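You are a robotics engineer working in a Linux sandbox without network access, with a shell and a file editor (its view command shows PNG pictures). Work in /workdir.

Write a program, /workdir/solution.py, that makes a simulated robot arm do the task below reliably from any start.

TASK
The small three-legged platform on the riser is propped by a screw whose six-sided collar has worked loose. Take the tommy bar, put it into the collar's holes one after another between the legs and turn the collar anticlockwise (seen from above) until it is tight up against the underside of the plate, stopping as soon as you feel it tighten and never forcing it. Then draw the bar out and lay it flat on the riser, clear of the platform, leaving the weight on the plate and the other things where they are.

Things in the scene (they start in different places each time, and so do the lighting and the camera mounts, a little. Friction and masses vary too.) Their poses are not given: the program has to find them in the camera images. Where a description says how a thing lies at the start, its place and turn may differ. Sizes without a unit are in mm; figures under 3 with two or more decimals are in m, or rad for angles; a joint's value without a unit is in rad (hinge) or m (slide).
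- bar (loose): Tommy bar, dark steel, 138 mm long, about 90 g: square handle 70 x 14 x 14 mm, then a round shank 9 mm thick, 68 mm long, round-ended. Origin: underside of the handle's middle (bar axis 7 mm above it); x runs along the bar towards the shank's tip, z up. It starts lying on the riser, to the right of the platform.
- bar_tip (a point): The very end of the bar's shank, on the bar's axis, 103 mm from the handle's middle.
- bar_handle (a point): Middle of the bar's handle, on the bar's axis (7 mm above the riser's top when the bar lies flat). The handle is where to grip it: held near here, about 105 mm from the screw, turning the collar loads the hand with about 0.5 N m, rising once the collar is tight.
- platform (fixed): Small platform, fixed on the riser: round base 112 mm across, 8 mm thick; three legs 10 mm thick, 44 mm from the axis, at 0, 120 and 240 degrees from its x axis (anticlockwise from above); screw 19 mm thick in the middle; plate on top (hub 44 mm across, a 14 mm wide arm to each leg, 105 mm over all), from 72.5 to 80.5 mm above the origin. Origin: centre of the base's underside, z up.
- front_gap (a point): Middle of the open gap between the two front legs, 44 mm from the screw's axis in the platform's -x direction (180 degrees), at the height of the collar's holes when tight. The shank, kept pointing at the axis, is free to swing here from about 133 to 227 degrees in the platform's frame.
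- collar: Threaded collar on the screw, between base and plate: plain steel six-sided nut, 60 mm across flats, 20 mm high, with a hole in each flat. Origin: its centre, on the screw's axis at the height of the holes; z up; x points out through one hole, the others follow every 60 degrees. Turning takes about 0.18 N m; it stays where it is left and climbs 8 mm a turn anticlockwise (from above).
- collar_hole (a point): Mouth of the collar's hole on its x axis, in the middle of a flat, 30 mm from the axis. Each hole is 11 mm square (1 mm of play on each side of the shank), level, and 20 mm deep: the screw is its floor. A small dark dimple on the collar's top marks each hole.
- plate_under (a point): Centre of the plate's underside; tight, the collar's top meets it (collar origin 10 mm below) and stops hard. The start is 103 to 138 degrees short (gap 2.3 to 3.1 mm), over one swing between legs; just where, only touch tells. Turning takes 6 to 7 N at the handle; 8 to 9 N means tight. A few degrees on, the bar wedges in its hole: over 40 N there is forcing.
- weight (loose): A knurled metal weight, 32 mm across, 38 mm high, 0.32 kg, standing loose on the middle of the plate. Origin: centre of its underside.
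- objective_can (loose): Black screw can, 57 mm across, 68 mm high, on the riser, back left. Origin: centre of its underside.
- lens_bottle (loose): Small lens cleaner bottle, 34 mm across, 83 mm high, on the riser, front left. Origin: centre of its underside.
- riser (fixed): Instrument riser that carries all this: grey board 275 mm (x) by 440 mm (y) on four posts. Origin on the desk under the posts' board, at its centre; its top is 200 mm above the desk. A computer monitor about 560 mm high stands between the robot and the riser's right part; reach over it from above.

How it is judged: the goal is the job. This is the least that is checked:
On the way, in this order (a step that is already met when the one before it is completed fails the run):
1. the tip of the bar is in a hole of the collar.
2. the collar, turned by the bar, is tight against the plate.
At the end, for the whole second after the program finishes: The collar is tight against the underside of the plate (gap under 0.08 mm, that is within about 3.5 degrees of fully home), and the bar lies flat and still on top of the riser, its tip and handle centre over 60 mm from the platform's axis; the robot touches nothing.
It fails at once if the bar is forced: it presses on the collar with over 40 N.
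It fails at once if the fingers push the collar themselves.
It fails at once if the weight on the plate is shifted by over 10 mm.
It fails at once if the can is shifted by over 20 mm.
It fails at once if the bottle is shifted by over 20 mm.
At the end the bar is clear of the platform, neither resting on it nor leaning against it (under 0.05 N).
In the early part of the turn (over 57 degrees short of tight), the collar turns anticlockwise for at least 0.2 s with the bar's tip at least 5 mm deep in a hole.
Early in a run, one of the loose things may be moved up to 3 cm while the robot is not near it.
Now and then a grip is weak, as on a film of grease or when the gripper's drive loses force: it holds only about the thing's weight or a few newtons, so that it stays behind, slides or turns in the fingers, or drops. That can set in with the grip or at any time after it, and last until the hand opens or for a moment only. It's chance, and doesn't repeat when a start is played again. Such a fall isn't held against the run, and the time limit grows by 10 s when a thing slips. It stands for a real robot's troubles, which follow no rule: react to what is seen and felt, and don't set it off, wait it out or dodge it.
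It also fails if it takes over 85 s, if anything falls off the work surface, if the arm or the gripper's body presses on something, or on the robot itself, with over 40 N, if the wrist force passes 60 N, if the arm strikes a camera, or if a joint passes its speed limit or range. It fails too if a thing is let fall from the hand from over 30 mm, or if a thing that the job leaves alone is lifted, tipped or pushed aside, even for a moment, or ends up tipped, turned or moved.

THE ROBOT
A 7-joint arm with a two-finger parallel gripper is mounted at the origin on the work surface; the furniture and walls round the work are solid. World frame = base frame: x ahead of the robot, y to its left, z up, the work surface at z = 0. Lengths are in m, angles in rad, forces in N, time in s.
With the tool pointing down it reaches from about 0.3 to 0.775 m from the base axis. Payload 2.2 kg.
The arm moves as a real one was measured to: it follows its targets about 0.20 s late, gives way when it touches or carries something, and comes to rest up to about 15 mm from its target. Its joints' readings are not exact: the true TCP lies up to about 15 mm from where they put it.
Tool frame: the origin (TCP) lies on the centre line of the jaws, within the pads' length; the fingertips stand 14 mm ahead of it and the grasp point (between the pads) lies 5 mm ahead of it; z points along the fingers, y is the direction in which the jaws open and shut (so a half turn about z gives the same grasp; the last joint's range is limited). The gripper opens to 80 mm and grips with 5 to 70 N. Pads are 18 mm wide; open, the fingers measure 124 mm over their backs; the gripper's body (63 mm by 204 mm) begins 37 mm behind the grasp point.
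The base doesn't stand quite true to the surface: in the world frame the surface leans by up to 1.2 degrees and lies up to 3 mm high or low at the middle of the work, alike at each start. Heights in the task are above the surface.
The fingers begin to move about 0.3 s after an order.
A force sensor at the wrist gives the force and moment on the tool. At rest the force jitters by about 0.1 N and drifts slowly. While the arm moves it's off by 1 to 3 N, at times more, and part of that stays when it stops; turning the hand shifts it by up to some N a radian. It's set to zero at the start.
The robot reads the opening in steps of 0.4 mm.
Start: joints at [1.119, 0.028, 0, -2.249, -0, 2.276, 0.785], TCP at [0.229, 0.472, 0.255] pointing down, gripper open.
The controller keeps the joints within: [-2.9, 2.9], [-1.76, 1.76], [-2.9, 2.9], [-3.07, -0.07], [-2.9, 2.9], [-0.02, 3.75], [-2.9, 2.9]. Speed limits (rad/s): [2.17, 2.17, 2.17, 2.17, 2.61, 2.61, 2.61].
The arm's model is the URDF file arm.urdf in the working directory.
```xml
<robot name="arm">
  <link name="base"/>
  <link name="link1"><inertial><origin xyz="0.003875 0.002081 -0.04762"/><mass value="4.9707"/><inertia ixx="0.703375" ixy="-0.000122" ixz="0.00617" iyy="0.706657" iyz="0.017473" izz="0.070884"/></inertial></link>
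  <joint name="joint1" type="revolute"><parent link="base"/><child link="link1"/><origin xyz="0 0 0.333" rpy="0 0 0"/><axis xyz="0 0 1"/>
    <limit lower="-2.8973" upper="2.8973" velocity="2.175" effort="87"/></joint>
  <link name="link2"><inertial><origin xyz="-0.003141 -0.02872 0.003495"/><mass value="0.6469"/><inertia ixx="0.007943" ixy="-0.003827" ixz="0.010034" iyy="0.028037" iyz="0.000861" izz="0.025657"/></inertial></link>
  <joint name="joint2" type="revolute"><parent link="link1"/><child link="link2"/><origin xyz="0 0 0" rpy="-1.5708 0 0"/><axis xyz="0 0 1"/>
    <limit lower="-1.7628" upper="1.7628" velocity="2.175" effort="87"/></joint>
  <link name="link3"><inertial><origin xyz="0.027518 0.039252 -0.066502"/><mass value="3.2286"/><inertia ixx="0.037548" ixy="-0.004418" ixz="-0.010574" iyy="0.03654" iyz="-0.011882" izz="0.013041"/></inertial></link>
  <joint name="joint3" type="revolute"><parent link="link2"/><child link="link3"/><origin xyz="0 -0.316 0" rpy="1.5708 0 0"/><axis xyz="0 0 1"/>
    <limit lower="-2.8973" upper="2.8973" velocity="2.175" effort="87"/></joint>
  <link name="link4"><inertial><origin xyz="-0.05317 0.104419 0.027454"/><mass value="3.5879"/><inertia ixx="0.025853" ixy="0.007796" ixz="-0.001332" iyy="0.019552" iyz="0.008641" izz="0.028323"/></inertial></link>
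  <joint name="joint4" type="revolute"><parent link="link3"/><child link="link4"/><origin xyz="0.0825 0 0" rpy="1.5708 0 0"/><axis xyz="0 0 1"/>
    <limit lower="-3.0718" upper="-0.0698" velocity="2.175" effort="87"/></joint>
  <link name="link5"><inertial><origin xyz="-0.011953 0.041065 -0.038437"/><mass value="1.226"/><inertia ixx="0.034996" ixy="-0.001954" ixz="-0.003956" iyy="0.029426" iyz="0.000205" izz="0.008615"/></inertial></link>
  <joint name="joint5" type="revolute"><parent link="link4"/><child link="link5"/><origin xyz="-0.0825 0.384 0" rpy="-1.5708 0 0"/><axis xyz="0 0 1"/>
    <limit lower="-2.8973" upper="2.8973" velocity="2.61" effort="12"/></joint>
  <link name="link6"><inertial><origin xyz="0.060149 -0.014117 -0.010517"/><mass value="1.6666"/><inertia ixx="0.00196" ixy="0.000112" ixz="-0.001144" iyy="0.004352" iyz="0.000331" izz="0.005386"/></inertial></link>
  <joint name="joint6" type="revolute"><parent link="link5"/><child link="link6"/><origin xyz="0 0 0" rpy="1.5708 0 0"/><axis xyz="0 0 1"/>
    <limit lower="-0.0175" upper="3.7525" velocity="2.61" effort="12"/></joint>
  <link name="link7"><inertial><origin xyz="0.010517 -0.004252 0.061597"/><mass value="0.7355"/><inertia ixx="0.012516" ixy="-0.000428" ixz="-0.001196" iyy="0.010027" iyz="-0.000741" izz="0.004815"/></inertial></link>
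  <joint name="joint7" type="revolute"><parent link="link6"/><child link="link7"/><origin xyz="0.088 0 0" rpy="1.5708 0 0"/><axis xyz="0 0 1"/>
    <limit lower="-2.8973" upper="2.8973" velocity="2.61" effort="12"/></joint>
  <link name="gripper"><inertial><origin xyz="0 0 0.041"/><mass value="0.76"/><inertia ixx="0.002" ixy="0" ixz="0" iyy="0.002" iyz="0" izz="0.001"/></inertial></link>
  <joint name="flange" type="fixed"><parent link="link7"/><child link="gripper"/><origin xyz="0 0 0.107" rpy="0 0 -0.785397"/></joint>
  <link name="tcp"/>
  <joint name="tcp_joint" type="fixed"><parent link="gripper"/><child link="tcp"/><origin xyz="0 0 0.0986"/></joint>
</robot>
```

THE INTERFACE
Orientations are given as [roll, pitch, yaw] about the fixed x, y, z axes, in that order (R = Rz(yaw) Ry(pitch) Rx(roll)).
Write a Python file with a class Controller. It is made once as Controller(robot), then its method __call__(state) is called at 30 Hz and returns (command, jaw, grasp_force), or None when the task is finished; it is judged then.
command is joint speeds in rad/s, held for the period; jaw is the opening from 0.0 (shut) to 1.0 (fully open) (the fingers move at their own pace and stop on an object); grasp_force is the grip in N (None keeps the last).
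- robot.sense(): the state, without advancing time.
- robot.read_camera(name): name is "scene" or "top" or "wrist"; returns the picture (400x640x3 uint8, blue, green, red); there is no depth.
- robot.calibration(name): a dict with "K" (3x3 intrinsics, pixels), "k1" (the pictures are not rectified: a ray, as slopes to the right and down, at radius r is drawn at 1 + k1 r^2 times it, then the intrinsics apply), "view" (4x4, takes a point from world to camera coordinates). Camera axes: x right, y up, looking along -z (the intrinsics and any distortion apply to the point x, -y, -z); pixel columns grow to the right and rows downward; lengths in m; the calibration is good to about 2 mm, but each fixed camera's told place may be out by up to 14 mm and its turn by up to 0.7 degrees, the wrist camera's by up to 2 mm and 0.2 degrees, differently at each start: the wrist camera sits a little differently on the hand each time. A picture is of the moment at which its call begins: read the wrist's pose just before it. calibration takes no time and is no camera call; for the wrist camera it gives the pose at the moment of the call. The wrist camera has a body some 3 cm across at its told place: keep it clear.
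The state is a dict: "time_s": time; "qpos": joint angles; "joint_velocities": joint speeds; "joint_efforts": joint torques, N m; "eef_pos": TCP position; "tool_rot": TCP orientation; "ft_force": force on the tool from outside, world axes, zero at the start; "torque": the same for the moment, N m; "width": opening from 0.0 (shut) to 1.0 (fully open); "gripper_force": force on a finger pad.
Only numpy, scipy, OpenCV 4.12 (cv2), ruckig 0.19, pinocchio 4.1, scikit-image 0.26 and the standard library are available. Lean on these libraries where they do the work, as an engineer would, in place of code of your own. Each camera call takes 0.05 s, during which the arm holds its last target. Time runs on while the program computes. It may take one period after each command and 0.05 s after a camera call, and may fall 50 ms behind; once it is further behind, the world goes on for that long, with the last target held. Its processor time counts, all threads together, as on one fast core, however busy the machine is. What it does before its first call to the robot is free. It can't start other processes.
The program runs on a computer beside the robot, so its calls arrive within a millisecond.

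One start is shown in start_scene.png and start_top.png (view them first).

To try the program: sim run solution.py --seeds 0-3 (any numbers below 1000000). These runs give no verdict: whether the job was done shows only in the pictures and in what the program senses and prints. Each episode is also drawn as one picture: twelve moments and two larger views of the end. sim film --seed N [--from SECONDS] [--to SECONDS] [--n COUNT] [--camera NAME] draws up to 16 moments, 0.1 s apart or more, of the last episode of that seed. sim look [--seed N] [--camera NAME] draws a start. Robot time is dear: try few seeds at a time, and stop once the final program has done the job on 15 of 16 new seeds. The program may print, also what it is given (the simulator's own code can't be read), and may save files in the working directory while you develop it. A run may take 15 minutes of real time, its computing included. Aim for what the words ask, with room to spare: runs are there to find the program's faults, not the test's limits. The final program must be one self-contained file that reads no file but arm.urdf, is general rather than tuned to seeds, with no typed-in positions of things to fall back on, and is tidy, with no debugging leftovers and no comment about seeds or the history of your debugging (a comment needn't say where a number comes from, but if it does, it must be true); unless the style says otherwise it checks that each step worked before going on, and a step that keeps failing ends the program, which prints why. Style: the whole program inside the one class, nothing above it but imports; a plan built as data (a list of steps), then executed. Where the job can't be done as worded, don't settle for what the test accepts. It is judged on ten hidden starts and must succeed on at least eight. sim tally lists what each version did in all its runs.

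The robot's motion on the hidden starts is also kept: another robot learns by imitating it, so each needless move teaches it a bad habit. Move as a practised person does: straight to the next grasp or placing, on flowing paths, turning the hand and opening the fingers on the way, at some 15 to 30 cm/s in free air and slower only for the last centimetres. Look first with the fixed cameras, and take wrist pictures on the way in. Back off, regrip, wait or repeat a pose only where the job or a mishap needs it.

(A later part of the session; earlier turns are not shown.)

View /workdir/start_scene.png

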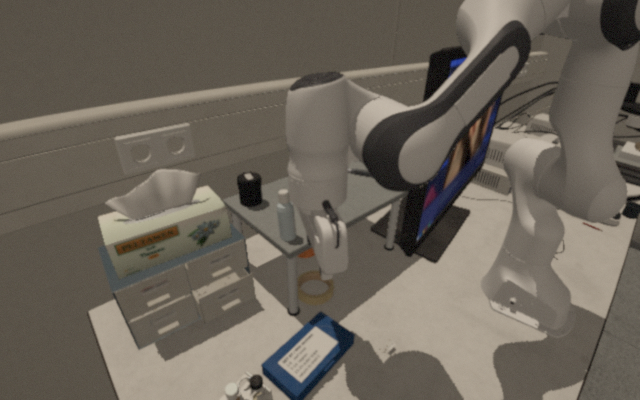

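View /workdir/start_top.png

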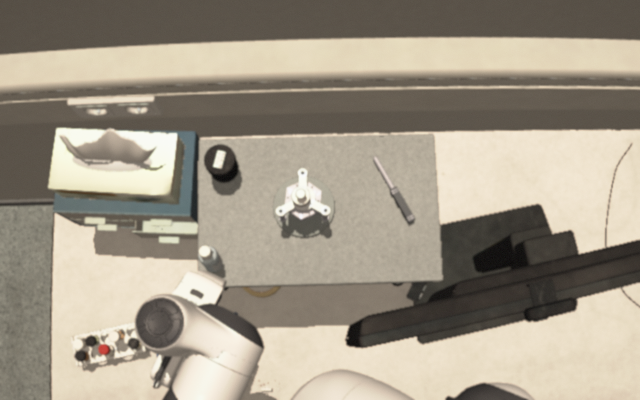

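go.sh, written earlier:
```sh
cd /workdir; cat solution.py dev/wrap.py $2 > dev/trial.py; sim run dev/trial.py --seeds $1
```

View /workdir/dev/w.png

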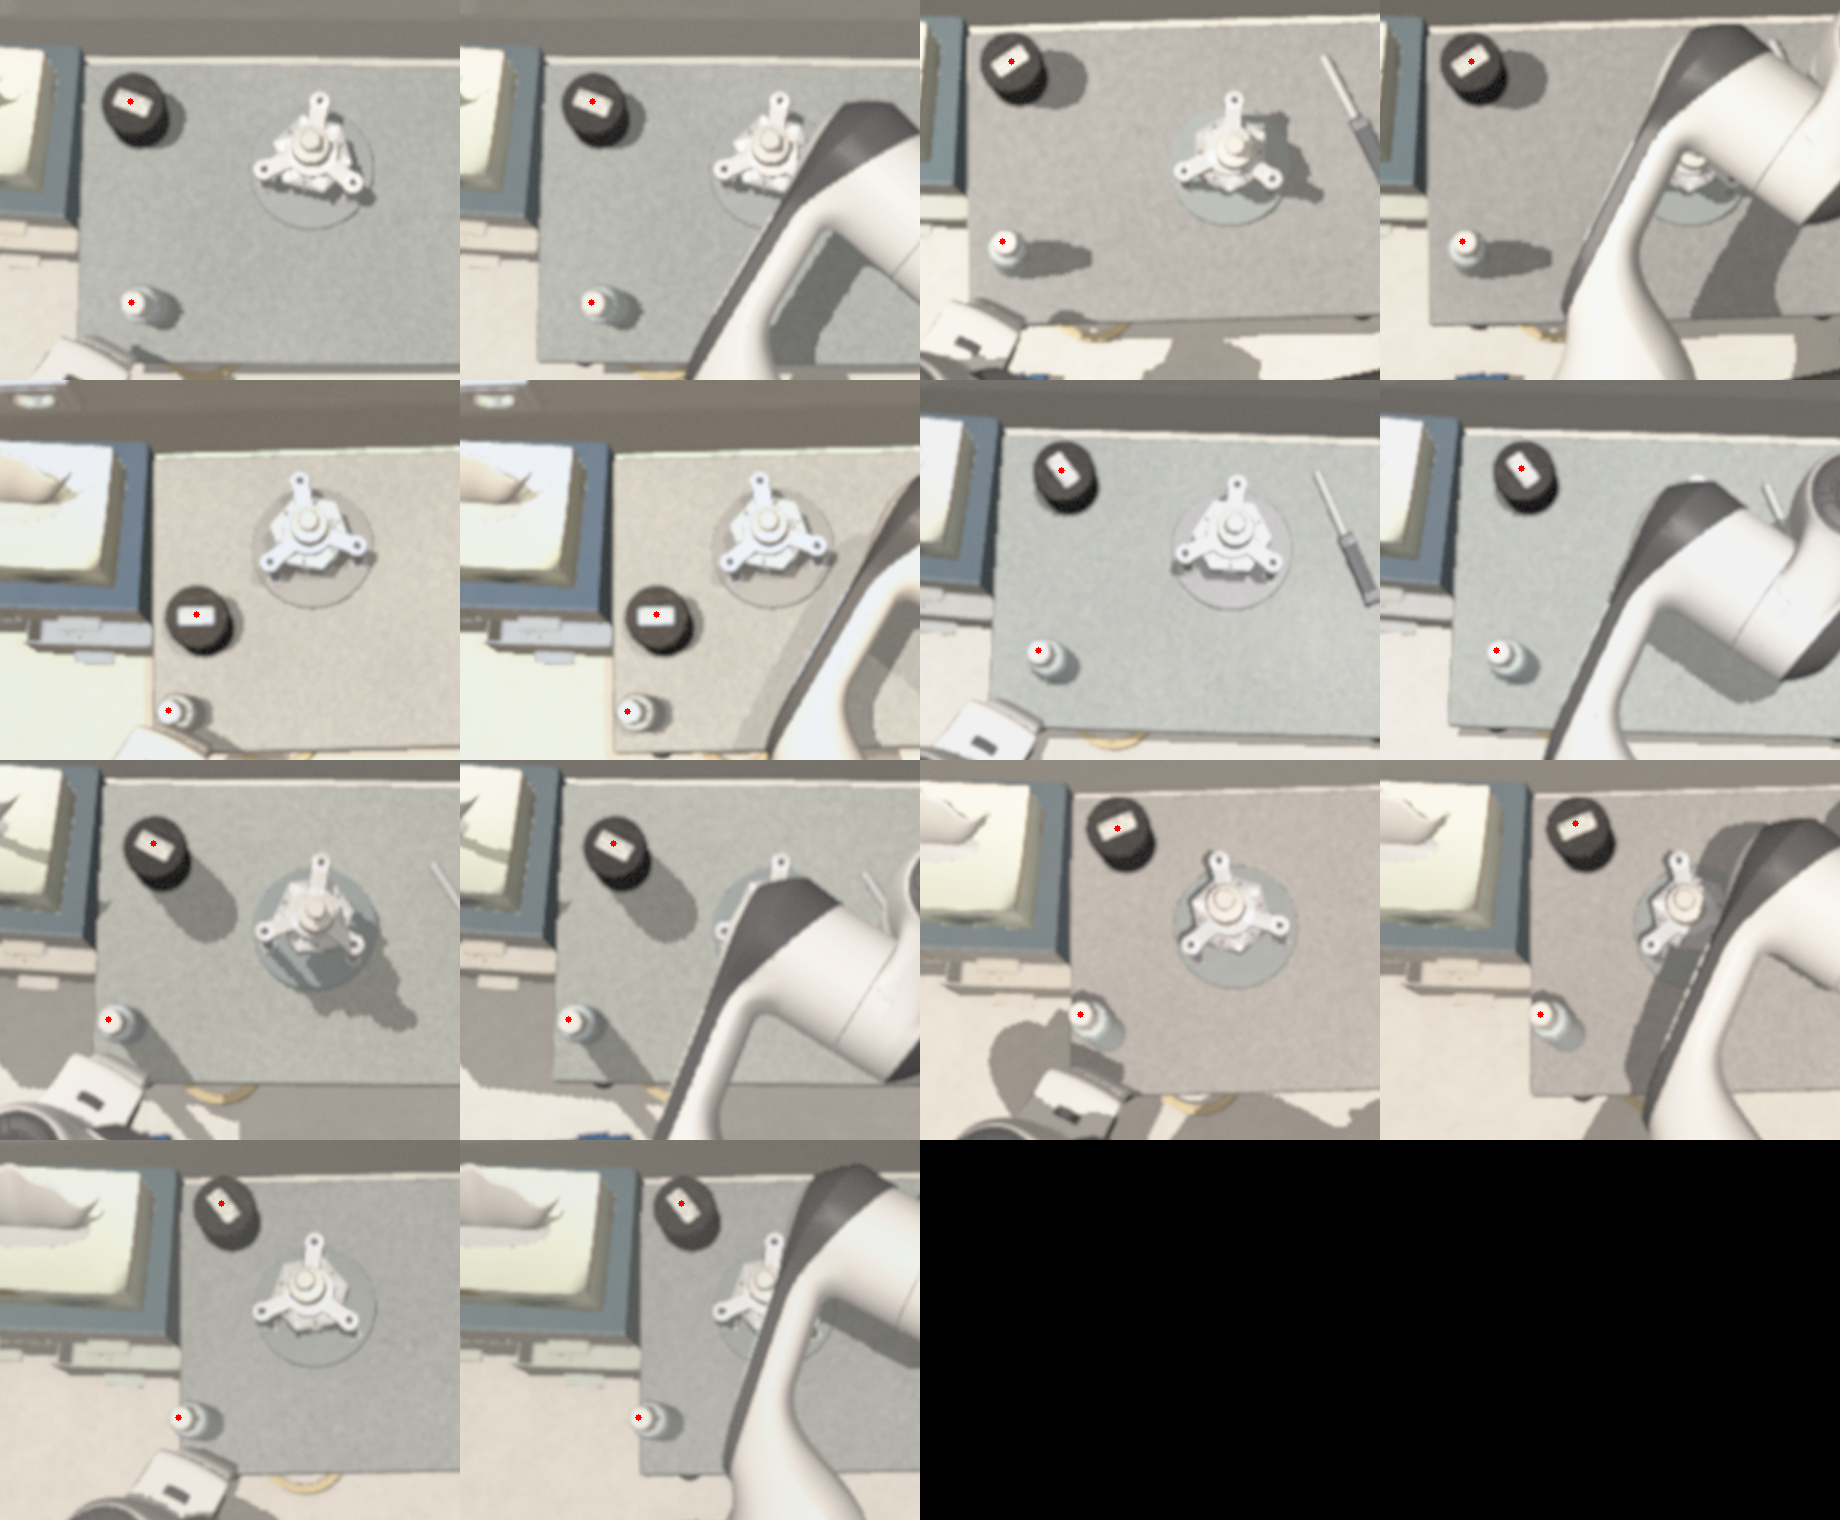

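```bash
cd /workdir && python - <<'E'
from dev.ed import Ed
e=Ed()
e.rep("TIP_OUT, TIP_IN = 0.040, 0.015","TIP_OUT, TIP_IN = 0.040, 0.013")
e.rep("(self._depth() < 0.012 and self.now < end + 0.5)","(self._depth() < 0.014 and self.now < end + 0.5)")
e.rep("        if self._depth() < 0.011:","        if self._depth() < 0.012:")
e.save()
from dev.show import *
pr=pickle.load(open(glob.glob('dev/probe_*.pkl')[0],'rb'))
for k in('scene','top'):
    P=np.linalg.inv(pr[k][1]['view'])[:3,3];print(k,P.round(2),[round(min((np.linalg.norm((s:=sph(l['st']['qpos']))[:,:3]-P,axis=1)-s[:,3]).min() for l in load(n)[0][::3]),2) for n in (1,2,4,5,6,8,11)])
for n in (2,4,5,6,8,11):
    Q=np.array([l['st']['qpos'] for l in load(n)[0]]);print(n,(Q-m.lowerPositionLimit).min(0).round(2),(m.upperPositionLimit-Q).min(0).round(2))
E
sh dev/go.sh 35-36; sh dev/go.sh 20; sh dev/go.sh 23
```

```text
scene [-0.09  0.74  0.59] [np.float64(0.32), np.float64(0.32), np.float64(0.32), np.float64(0.32), np.float64(0.32), np.float64(0.32), np.float64(0.32)]
top [0.25 0.29 1.48] [np.float64(0.76), np.float64(0.76), np.float64(0.76), np.float64(0.76), np.float64(0.76), np.float64(0.76), np.float64(0.76)]
2 [1.26 0.12 2.9  0.49 2.9  1.13 2.6 ] [1.78 1.74 1.54 2.01 1.53 1.48 1.69]
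4 [1.33 0.17 2.9  0.71 2.9  1.11 2.36] [1.78 1.74 1.56 1.88 1.54 1.48 2.  ]
5 [1.38 0.16 2.9  0.54 2.89 1.12 2.37] [1.78 1.74 1.54 1.9  1.54 1.48 1.7 ]
6 [1.47 0.15 2.9  0.54 2.89 1.11 2.4 ] [1.78 1.74 1.56 1.97 1.55 1.48 1.73]
8 [1.38 0.15 2.9  0.69 2.89 1.1  2.4 ] [1.78 1.74 1.55 1.82 1.55 1.48 1.85]
11 [1.28 0.16 2.9  0.63 2.89 1.09 2.57] [1.78 1.74 1.52 1.74 1.51 1.48 1.57]
seed 35: ran (37.83 s)
  peaks (forces smoothed over 0.04 s; joint_speed as a share of its limit): {'wrist_N': 9.97, 'joint_speed': 0.66}
  printed:
       see_bar 3.4 True [  -7.  -130.6    7.2] 18.8 room 58
       see_bar 4.1 True [  -6.7 -131.7    7.3] 18.1 room 60
    withdraw: the bar has moved in the fingers; recovering.
       hanging [21.5  9.6 -3.8]
    lay_down: there is no room for the hand at the bar's place; giving up.
    0.0_survey(0) 0.1_set_out(0) 3.4_reach(0) 5.1_grip(0) 5.6_carry(0) 8.1_insert(0) 9.2_turn(0) 11.9_withdraw(39) 12.5_change_hole(39) 13.8_insert(39) 15.0_turn(39) 18.5_withdraw(94) 19.1_change_hole(94) 20.4_insert(94) 21.6_turn(94) 23.2_withdraw(100) 23.9_hang_up(100) 25.3_let_go(97) 25.7_reach_hanging(97) 27.1_grip(97) 27.6_level_bar(97) 28.4_turn(97) 29.0_withdraw(98) 29.6_change_hole(98) 30.9_insert(98) 32.1_turn(100) 35.8_withdraw(137) 36.5_withdraw(137)
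    shifts 6.0:0.04,0.82 7.0:0.01,-0.34 7.5:0.01,-1.00 9.2:-0.02,-0.13 11.9:0.12,0.44 12.5:0.48,0.13 13.6:0.12,0.32 15.0:0.16,0.07 18.5:0.02,0.35 19.1:0.02,0.74 20.2:-0.02,0.74 21.6:0.05,0.09 23.2:0.13,-0.46 23.9:0.67,-0.54 23.9:0.67,-0.65 24.0:0.54,-0.89 24.8:0.64,0.44 29.0:-0.11,0.19 29.6:-0.01,0.16 30.7:0.01,0.06 32.1:0.04,-0.21 35.8:-0.11,0.23 36.5:0.03,-0.48
    collar 2.7:0[-7.1,-6.1,-7.7] 3.0:-7[-0.2,1.0,0.8,-0.5] 3.2:-7[0.2,-0.2,-0.2,0.6] 6.0:-7[] 7.0:-7[0.4,-0.5,0.4,-0.0] 7.5:-7[] 9.2:*-7[] 11.9:*-28[] 12.5:*-28[] 13.6:-28[] 15.0:*-28[] 18.5:*-28[-4.5] 19.1:*27[] 20.2:27[] 21.6:*27[] 23.2:*-27[] 23.9:*-27[] 23.9:*-27[] 24.0:*-27[] 24.8:*-27[-3.1] 29.0:*-27[-1.4] 29.6:*-29[] 30.7:-29[] 32.1:*-29[2.0,1.6,1.1] 35.8:*16[-6.2] 36.5:*10[]
    hold [89.3 -0.4  9.   1.1  0. ] cal [-0.   0.3  0.4  0.8 -0.   0.7  1.5 -1.4 -1.4  0.6 -1.6 -2.1 -0.7 -0.4  0.7 -1.7  0.4  2.2 -3.9 -3.9] [446.6 226.5 202.2]
    innov 2.5:3/10.4 2.7:3/2.0 3.0:3/1.2 3.2:3/2.3 7.0:2/8.8 11.9:1/8.4 15.0:1/18.6 18.5:1/0.6 21.6:1/0.3 23.2:1/0.4 24.8:1/0.5 29.0:1/0.5 29.6:1/0.4 32.1:1/1.5 35.8:2/6.2
    swing [ 35.  -28.8  35.2] loose {'can': array([ 82., 154.]), 'bottle': array([-120.,  191.])} monitor [210.4 191.9] [ 13.8 -99. ]
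    saved 13
seed 36: ran (25.78 s)
  peaks (forces smoothed over 0.04 s; joint_speed as a share of its limit): {'wrist_N': 9.97, 'joint_speed': 0.67}
  printed:
       see_bar 3.4 True [ -10.  -213.8    7.2] 31.4 room 115
       see_bar 4.1 True [  -9.8 -213.9    7.1] 29.8 room 118
       see_bar 24.4 True [  -9.7 -214.2    6.9] 29.8 room 119
    Done: the collar is tight after 119 degrees and the bar is laid down.
    0.0_survey(0) 0.1_set_out(0) 3.4_reach(0) 5.1_grip(0) 5.3_carry(0) 8.1_insert(0) 9.2_turn(0) 12.6_withdraw(64) 13.3_change_hole(64) 14.6_insert(64) 15.7_turn(64) 19.8_withdraw(119) 20.4_lay_down(119) 24.4_check_end(119) 24.4_check_end(119)
    shifts 5.8:0.02,0.06 7.0:0.01,-0.36 7.6:0.00,0.33 9.2:0.02,-0.01 12.6:-0.15,0.25 13.3:-0.02,0.25 14.3:-0.04,0.33 15.7:0.02,-0.52 19.8:-0.11,0.25 20.4:0.01,0.09
    collar 2.5:0[-26.7,-27.1,-27.5,-27.5] 2.8:-27[0.5,0.2,-0.2,-1.0,-0.2] 3.0:-27[0.5,0.8,0.7,0.2,0.1,0.4] 3.2:-27[0.3,0.4,0.3,-0.1] 5.8:-27[] 7.0:-27[0.2,0.3,-0.1,-0.0,0.2] 7.6:-27[0.0] 9.2:*-27[0.0,-0.1,0.0,-16.4] 12.6:*-21[-2.3,-3.2] 13.3:*-23[] 14.3:-23[] 15.7:*-23[-0.1,-0.5,-0.4,-20.8] 19.8:*-23[-4.8] 20.4:*-28[-0.3]
    hold [87.6 -0.4  9.6 -0.2  0. ] cal [-0.   0.1 -0.4  1.1 -0.1 -1.1  0.6 -0.3  0.3 -0.7 -2.  -1.6 -0.7 -1.3  0.3  3.9  4.6  1.8 -2.5 -4.2] [438.2 271.7 201.8]
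    innov 2.3:3/38.4 2.5:3/6.2 2.8:3/5.9 3.0:3/1.7 3.2:3/6.1 7.0:2/6.3 7.6:1/2.2 9.2:1/1.8 12.6:1/12.1 13.3:1/1.2 15.7:1/0.7 19.8:1/0.7 20.4:1/0.5
    swing [ 35.  -41.3  42.7] loose {'can': array([ 80., 144.]), 'bottle': array([-84., 172.])} monitor [220.1 189.3] [  4.7 -99.9]
    saved 12
seed 35 drawn, picture: /workdir/pics/film_17_35.png
seed 36 drawn, picture: /workdir/pics/film_17_36.png
2 run
seed 20: ran (30.65 s)
  peaks (forces smoothed over 0.04 s; joint_speed as a share of its limit): {'wrist_N': 9.94, 'joint_speed': 0.7}
  printed:
       see_bar 3.4 True [ -25.2 -250.5    7.3] 21.0 room 162
       see_bar 4.1 True [ -25.  -251.1    7.2] 20.8 room 163
       see_bar 29.3 True [ -27.4 -244.5    6.9] 22.3 room 153
    Done: the collar is tight after 136 degrees and the bar is laid down.
    0.0_survey(0) 0.1_set_out(0) 3.4_reach(0) 5.1_grip(0) 5.5_carry(0) 8.2_insert(0) 9.3_turn(-0) 11.8_withdraw(36) 12.4_change_hole(36) 13.7_insert(36) 14.8_turn(36) 18.0_withdraw(96) 18.7_change_hole(96) 20.0_insert(96) 21.1_turn(96) 24.5_withdraw(136) 25.2_lay_down(136) 29.3_check_end(136) 29.3_check_end(136)
    shifts 6.0:0.06,0.46 7.1:0.01,0.50 7.6:0.02,0.20 9.3:0.02,0.19 11.8:-0.02,0.50 12.4:-0.01,0.17 13.5:0.02,-0.10 14.8:0.03,-0.07 18.0:-0.04,0.72 18.7:-0.05,0.40 19.7:0.02,-0.40 21.1:0.03,-0.18 24.5:0.09,-0.11 25.2:0.06,-0.18
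    collar 2.5:0[3.7,4.8] 2.8:4[0.3,0.4,-1.3] 3.0:5[0.1,12.6,-0.8] 3.2:5[-0.0,0.4,-0.9] 6.0:5[] 7.1:5[-0.7,0.5] 7.6:5[-0.0] 9.3:*4[-0.3] 11.8:*-18[-2.7,-1.6,-2.2] 12.4:*-20[] 13.5:-20[] 14.8:*-20[-1.0,-0.6,-0.2] 18.0:*-18[-2.1,-1.5,-0.9] 18.7:*-19[] 19.7:-19[] 21.1:*-19[-0.6,-1.0,-0.2] 24.5:*24[-4.1,-3.1] 25.2:*20[]
    hold [88.1 -0.7  9.9  1.4  0. ] cal [-0.3  0.2 -0.5 -0.2 -0.3  1.2  1.1  0.7  0.6 -0.8 -1.4 -0.5 -0.4  1.   0.5  1.3 10.3  1.9 -7.5 -4.3] [458.1 315.3 201.9]
    innov 2.3:3/45.6 2.5:3/6.8 2.8:3/6.5 3.0:3/2.1 3.2:3/2.6 7.1:2/2.2 9.3:2/3.1 11.8:1/9.6 12.4:1/1.1 14.8:1/1.4 18.0:1/0.7 18.7:1/0.3 21.1:1/1.0 24.5:1/0.7 25.2:1/2.0
    swing [  0.  -38.5  45.5] loose {'can': array([ 66., 104.]), 'bottle': array([-115.,  149.])} monitor [210.7 197.5] [ 17.6 -98.4]
    saved 14
seed 20 drawn, picture: /workdir/pics/film_18_20.png
1 run
seed 23: ran (25.45 s, 0.05 s of it while the program computed)
  peaks (forces smoothed over 0.04 s; joint_speed as a share of its limit): {'wrist_N': 10.45, 'joint_speed': 0.67}
  printed:
       see_bar 3.5 True [  22.7 -155.4    7.3] 38.9 room 72
       see_bar 4.2 True [  22.9 -155.9    7.3] 38.4 room 73
       see_bar 24.1 True [  23.5 -156.3    7.4] 38.4 room 74
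    Done: the collar is tight after 108 degrees and the bar is laid down.
    0.0_survey(0) 0.1_set_out(0) 3.4_reach(0) 5.2_grip(0) 5.4_carry(0) 8.0_insert(0) 9.1_turn(0) 12.1_withdraw(51) 12.7_change_hole(51) 14.0_insert(51) 15.2_turn(51) 19.5_withdraw(108) 20.1_lay_down(108) 24.1_check_end(108) 24.1_check_end(108)
    shifts 5.8:0.01,0.13 6.9:-0.07,0.30 7.4:-0.03,0.30 9.1:-0.03,0.18 12.1:-0.19,0.18 12.7:-0.08,-0.07 13.8:-0.03,0.15 15.2:-0.02,0.11 19.5:-0.24,0.09 20.1:-0.08,-0.17
    collar 2.8:0[-23.4,-23.4,-23.5] 3.0:-23[-0.1,-0.1,-0.3,-0.5] 3.2:-23[-0.3,0.0,-0.3,-1.0] 5.8:-23[] 6.9:-23[-0.1,-0.4,-0.3,-0.2] 7.4:-24[0.3] 9.1:*-24[0.3,0.3] 12.1:*29[-1.3] 12.7:*28[] 13.8:28[] 15.2:*28[0.5,0.5,0.2] 19.5:*28[-3.5] 20.1:*25[]
    hold [87.9 -0.1 10.   0.6  0. ] cal [-0.4 -0.4  2.1  0.   0.5  0.3 -0.5 -1.1 -0.1 -0.4 -1.2 -0.1  1.1  0.5 -0.2 -2.   9.1  1.3  8.9 -3.4] [471.7 249.1 201.3]
    innov 2.6:3/37.8 2.8:3/3.3 3.0:3/1.6 3.2:3/0.7 6.9:3/11.3 7.4:1/2.4 9.1:1/1.6 12.1:1/2.4 12.7:1/0.5 15.2:1/1.1 19.5:1/0.9 20.1:1/1.3
    swing [ 35.  -47.9  32.1] loose {'can': array([ 46., 136.]), 'bottle': array([-122.,  191.])} monitor [211.4 195.6] [ 11.4 -99.4]
    saved 15
seed 23 drawn, picture: /workdir/pics/film_19_23.png
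1 run
```

```bash
cd /workdir && python -m dev.show 13
```

View /workdir/dev/w.png

View /workdir/dev/t.png

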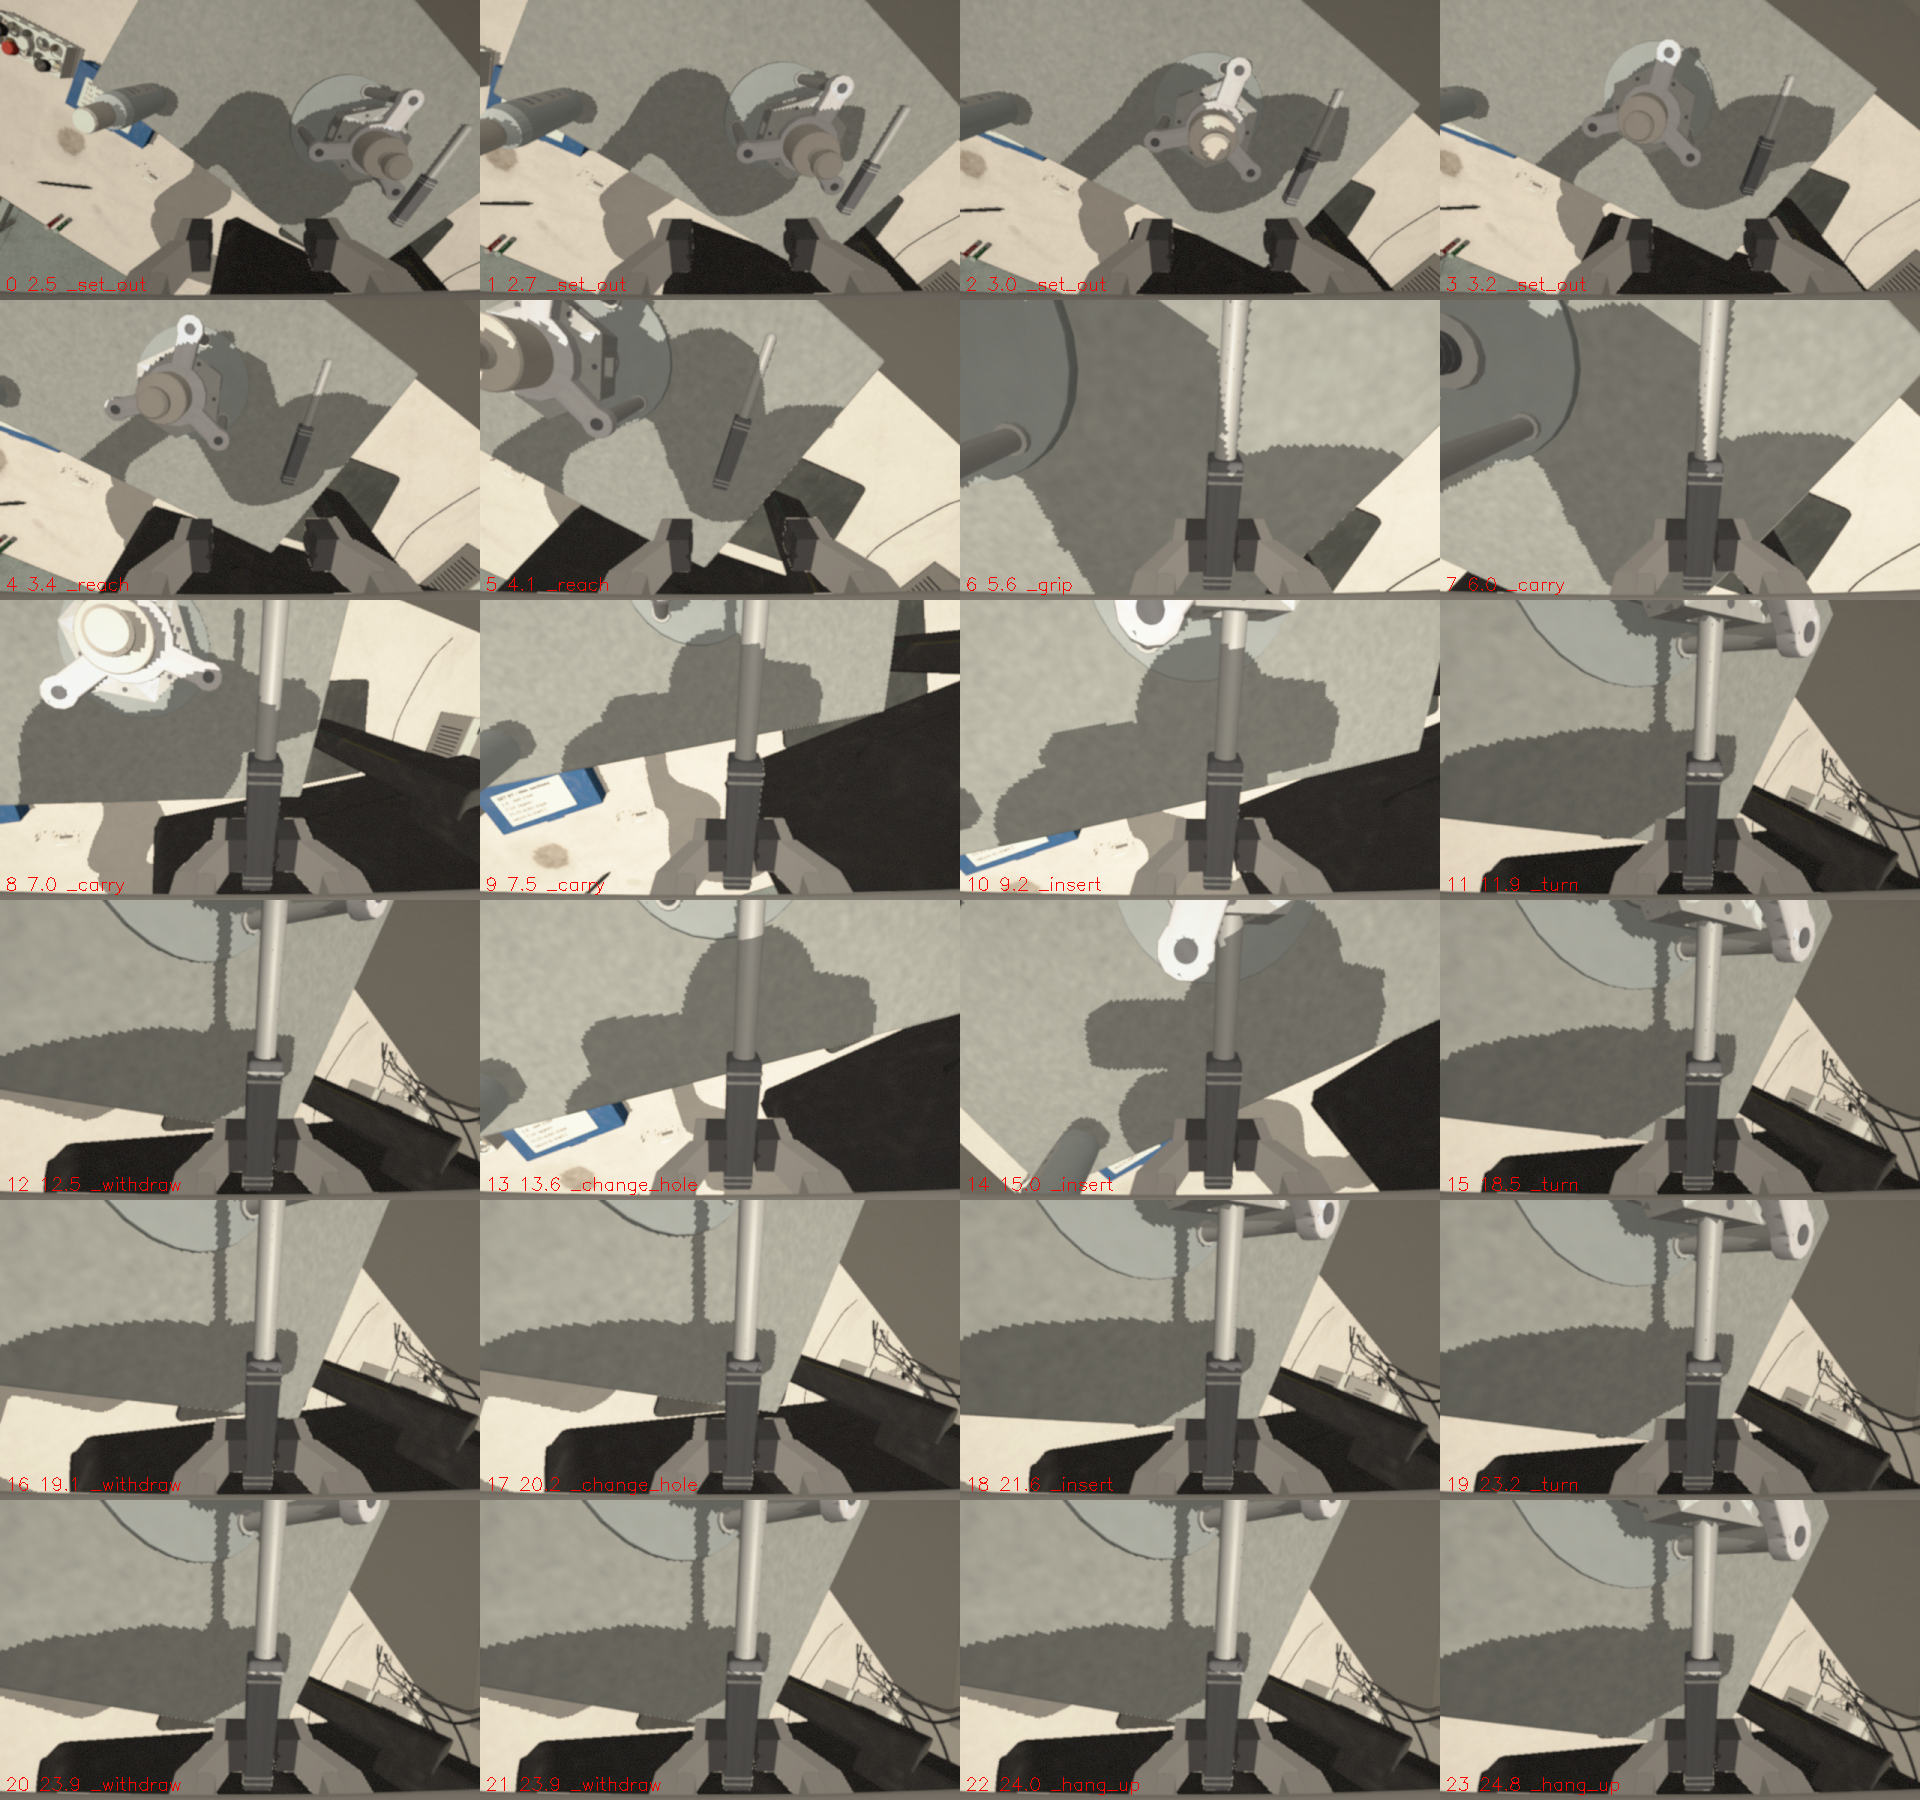

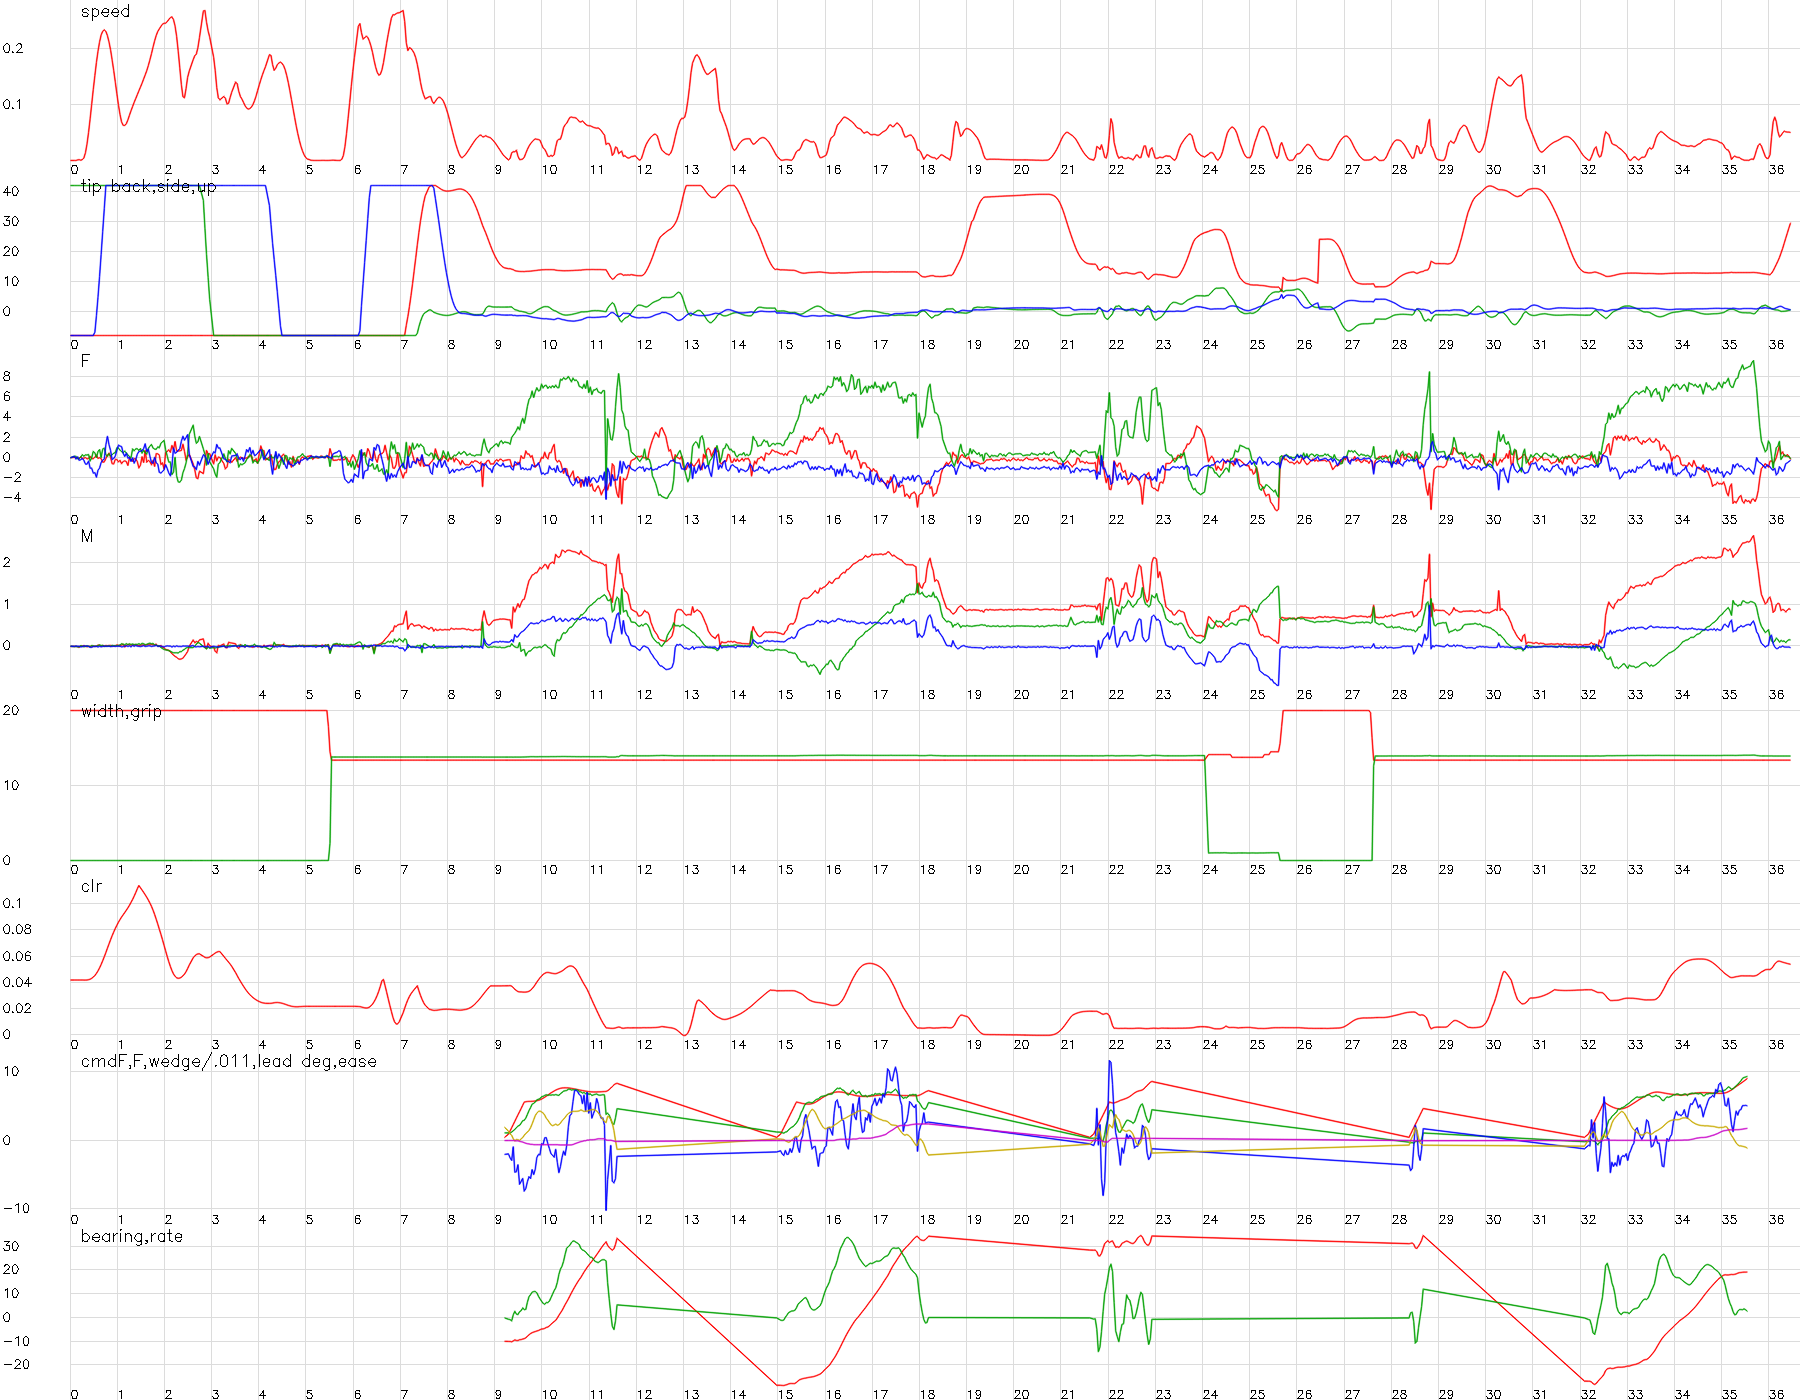

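```bash
cd /workdir && cat > dev/a31.py <<'E'
from dev.show import *
from solution import Controller
np.set_printoptions(precision=1,suppress=True,linewidth=220)
names=[(j,v) for j,V in S.items() for v in V]
log,pics,wm=load(13)
print(np.degrees(log[-1]['cal'][18]))
for l in log:
    t=l['st']['time_s']
    if (11.1<t<13.2 or 17.7<t<20 or 24<t<26) and int(round(t*30))%3==0:
        q=l['st']['qpos']+l['cal'][:7];c=clr(q);k=np.argsort(c)[:3];s=sph(q)
        J=pin.computeJointJacobians(m,D,q)
        print('%.2f'%t,[(names[i][0],names[i][1][:3],round(c[i]*1e3,1)) for i in k[:2]],s[k[0],:3]*1e3,'err',l['err']*1e3,'tau',l['st']['joint_efforts']-pin.computeGeneralizedGravity(m,D,q))
E
python -m dev.a31; sim film --seed 35 --from 19.6 --to 19.7 --n 1 --camera top; sim film --seed 35 --from 19.6 --to 19.7 --n 1 --camera scene
```

```text
13.174567272935612
12.00 [(6, (0, 0, 0.012), np.float64(5.4)), (7, (0, 0, 0.07), np.float64(19.9))] [195.8 263.9 411.5] err [-1.   0.6 -3.9 -5.1  0.9  2.2 -8.3] tau [ 0.2 -0.6 -0.6 -1.   1.1  0.8 -0.4]
12.10 [(6, (0, 0, 0.012), np.float64(5.4)), (7, (0, 0, 0.07), np.float64(19.8))] [195.6 263.8 411.5] err [-0.9  0.5 -4.2 -4.5 -1.   0.3 -5.4] tau [ 0.9 -0.7 -1.  -0.4 -0.8 -0.5  0.4]
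12.20 [(6, (0, 0, 0.012), np.float64(5.4)), (7, (0, 0, 0.07), np.float64(18.7))] [194.8 263.8 411.9] err [ 1.  -0.3 -4.5 -3.4 -6.  -2.1 -2.8] tau [ 1.4 -0.9 -2.  -1.4 -1.2 -0.4  0.4]
12.30 [(6, (0, 0, 0.012), np.float64(5.5)), (7, (0, 0, 0.07), np.float64(15.6))] [191.7 263.3 412.7] err [ 2.4 -2.  -3.9 -6.7 -5.2 -1.9 -3.2] tau [ 0.9 -0.9 -2.  -2.4 -1.  -0.6  0.2]
12.40 [(6, (0, 0, 0.012), np.float64(5.6)), (7, (0, 0, 0.07), np.float64(11.3))] [187.1 262.7 413. ] err [  4.2  -3.2  -5.1 -14.2   1.5  -1.5 -13.3] tau [ 0.6 -0.6 -2.2 -2.8 -0.7 -0.7  0.1]
12.50 [(6, (0, 0, 0.012), np.float64(6.1)), (7, (0, 0, 0.07), np.float64(7.5))] [183.  262.3 412.8] err [  8.4  -3.1  -8.3 -23.3   5.9  -2.1 -22.4] tau [ 0.3 -0.5 -2.5 -4.1 -0.7 -1.  -0.1]
18.60 [(6, (0, 0, 0.012), np.float64(5.4)), (7, (0, 0, 0.07), np.float64(21.3))] [197.5 264.2 413.9] err [ 1.7  1.6 -1.6 -5.4 -2.2  5.2 -5.9] tau [ 0.1 -0.8 -1.4 -0.5  1.1  0.8 -0.4]
18.70 [(6, (0, 0, 0.012), np.float64(5.9)), (7, (0, 0, 0.07), np.float64(21.2))] [197.4 264.6 414.1] err [ 0.9  1.5 -1.9 -1.  -6.9 -0.2  5.8] tau [ 0.4 -1.  -1.7  3.4 -1.5 -0.7  0.8]
18.80 [(6, (0, 0, 0.012), np.float64(12.1)), (7, (0, 0, 0.07), np.float64(21.5))] [197.  270.8 417. ] err [ -0.5   1.   -0.5   4.3 -10.   -1.5   7.2] tau [ 0.5 -1.  -1.6  0.5 -1.2 -0.3  0.2]
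18.90 [(6, (0, 0, 0.012), np.float64(15.0)), (7, (0, 0, 0.07), np.float64(19.9))] [194.8 273.5 419. ] err [  1.6  -0.5   0.5   3.1 -10.4  -3.4   7.7] tau [ 1.4 -1.1 -1.6 -1.3 -1.3 -0.4  0.3]
19.00 [(6, (0, 0, 0.012), np.float64(14.0)), (7, (0, 0, 0.07), np.float64(15.0))] [190.4 271.7 419.6] err [ 4.5 -2.9  0.7 -1.3 -7.4 -0.3  2. ] tau [ 1.2 -1.3 -1.5 -0.1 -1.2 -0.4  0.4]
19.10 [(7, (0, 0, 0.07), np.float64(9.7)), (6, (0, 0, 0.012), np.float64(12.9))] [288.5 239.5 385. ] err [ 5.8 -4.7  0.6 -4.9 -5.9  1.1 -2.2] tau [ 0.5 -1.2 -1.4 -0.2 -1.2 -0.4  0.4]
24.90 [(6, (0, 0, 0.012), np.float64(5.6)), (7, (0, 0, 0.07), np.float64(23.7))] [200.2 264.8 413.7] err [-1.9  8.6  1.5  2.6  1.9  6.9  1.5] tau [-0.6  0.6  0.2  1.   1.   0.8 -0.3]
25.00 [(6, (0, 0, 0.012), np.float64(5.6)), (7, (0, 0, 0.07), np.float64(24.0))] [200.5 264.9 413.7] err [0.3 7.  2.  0.4 2.6 7.5 3.5] tau [ 1.3  0.6  0.6 -0.6  1.2  0.9  0.5]
25.10 [(6, (0, 0, 0.012), np.float64(5.2)), (7, (0, 0, 0.07), np.float64(22.5))] [198.4 264.1 411.8] err [ 2.   6.9  3.2 -2.6  6.  11.   2.7] tau [ 1.7  0.6  0.6 -1.2  1.5  1.1  0.5]
25.20 [(6, (0, 0, 0.012), np.float64(4.9)), (7, (0, 0, 0.07), np.float64(18.7))] [193.1 263.  406.7] err [ 0.7  7.5  2.7 -6.3 12.  14.5 -2.6] tau [ 0.6  0.9  0.3 -1.7  1.8  1.2  0.3]
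25.30 [(6, (0, 0, 0.012), np.float64(4.8)), (7, (0, 0, 0.07), np.float64(14.1))] [186.5 261.8 399.8] err [ -1.8   9.1   2.3 -10.8  18.8  20.3  -8.1] tau [-0.9  1.1 -0.  -2.1  1.9  1.3  0.2]
25.40 [(6, (0, 0, 0.012), np.float64(5.1)), (7, (0, 0, 0.07), np.float64(10.3))] [180.6 260.6 393.3] err [ -4.7  11.4   2.4 -13.4  21.9  24.1 -10.3] tau [-2.1  1.3 -0.5 -2.6  1.9  1.3  0.1]
25.50 [(6, (0, 0, 0.012), np.float64(5.4)), (7, (0, 0, 0.07), np.float64(8.1))] [177.3 259.7 389.3] err [ -6.3  13.2   2.7 -14.5  23.3  26.2 -11. ] tau [-2.4  1.2 -0.5 -2.9  2.1  1.3  0.2]
25.60 [(6, (0, 0, 0.012), np.float64(5.5)), (7, (0, 0, 0.07), np.float64(7.6))] [176.5 259.5 388.4] err [ -6.5  13.9   3.  -14.9  23.8  27.  -12.2] tau [-1.7  1.1 -0.2 -3.1  2.2  1.5  0.2]
25.70 [(6, (0, 0, 0.012), np.float64(5.5)), (7, (0, 0, 0.07), np.float64(8.2))] [176.4 259.5 388.3] err [ -6.7  13.9   2.9 -14.8  15.2  16.3 -12.4] tau [-1.7  1.4  0.7 -3.9  1.4  0.5  0.2]
25.80 [(6, (0, 0, 0.012), np.float64(5.5)), (7, (0, 0, 0.07), np.float64(8.4))] [176.4 259.5 388.2] err [ -6.7  13.9   2.9 -14.8  11.5  11.7 -12.4] tau [-2.2  1.4  0.6 -3.9  1.4  0.5 -0.2]
25.90 [(6, (0, 0, 0.012), np.float64(5.4)), (7, (0, 0, 0.07), np.float64(8.4))] [176.5 259.5 388.2] err [ -7.1  13.8   2.6 -14.3  10.9  11.  -11.7] tau [-3.6  1.5  0.1 -3.7  1.3  0.2 -0.4]
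picture: /workdir/pics/part_1_35.png
picture: /workdir/pics/part_2_35.png
```

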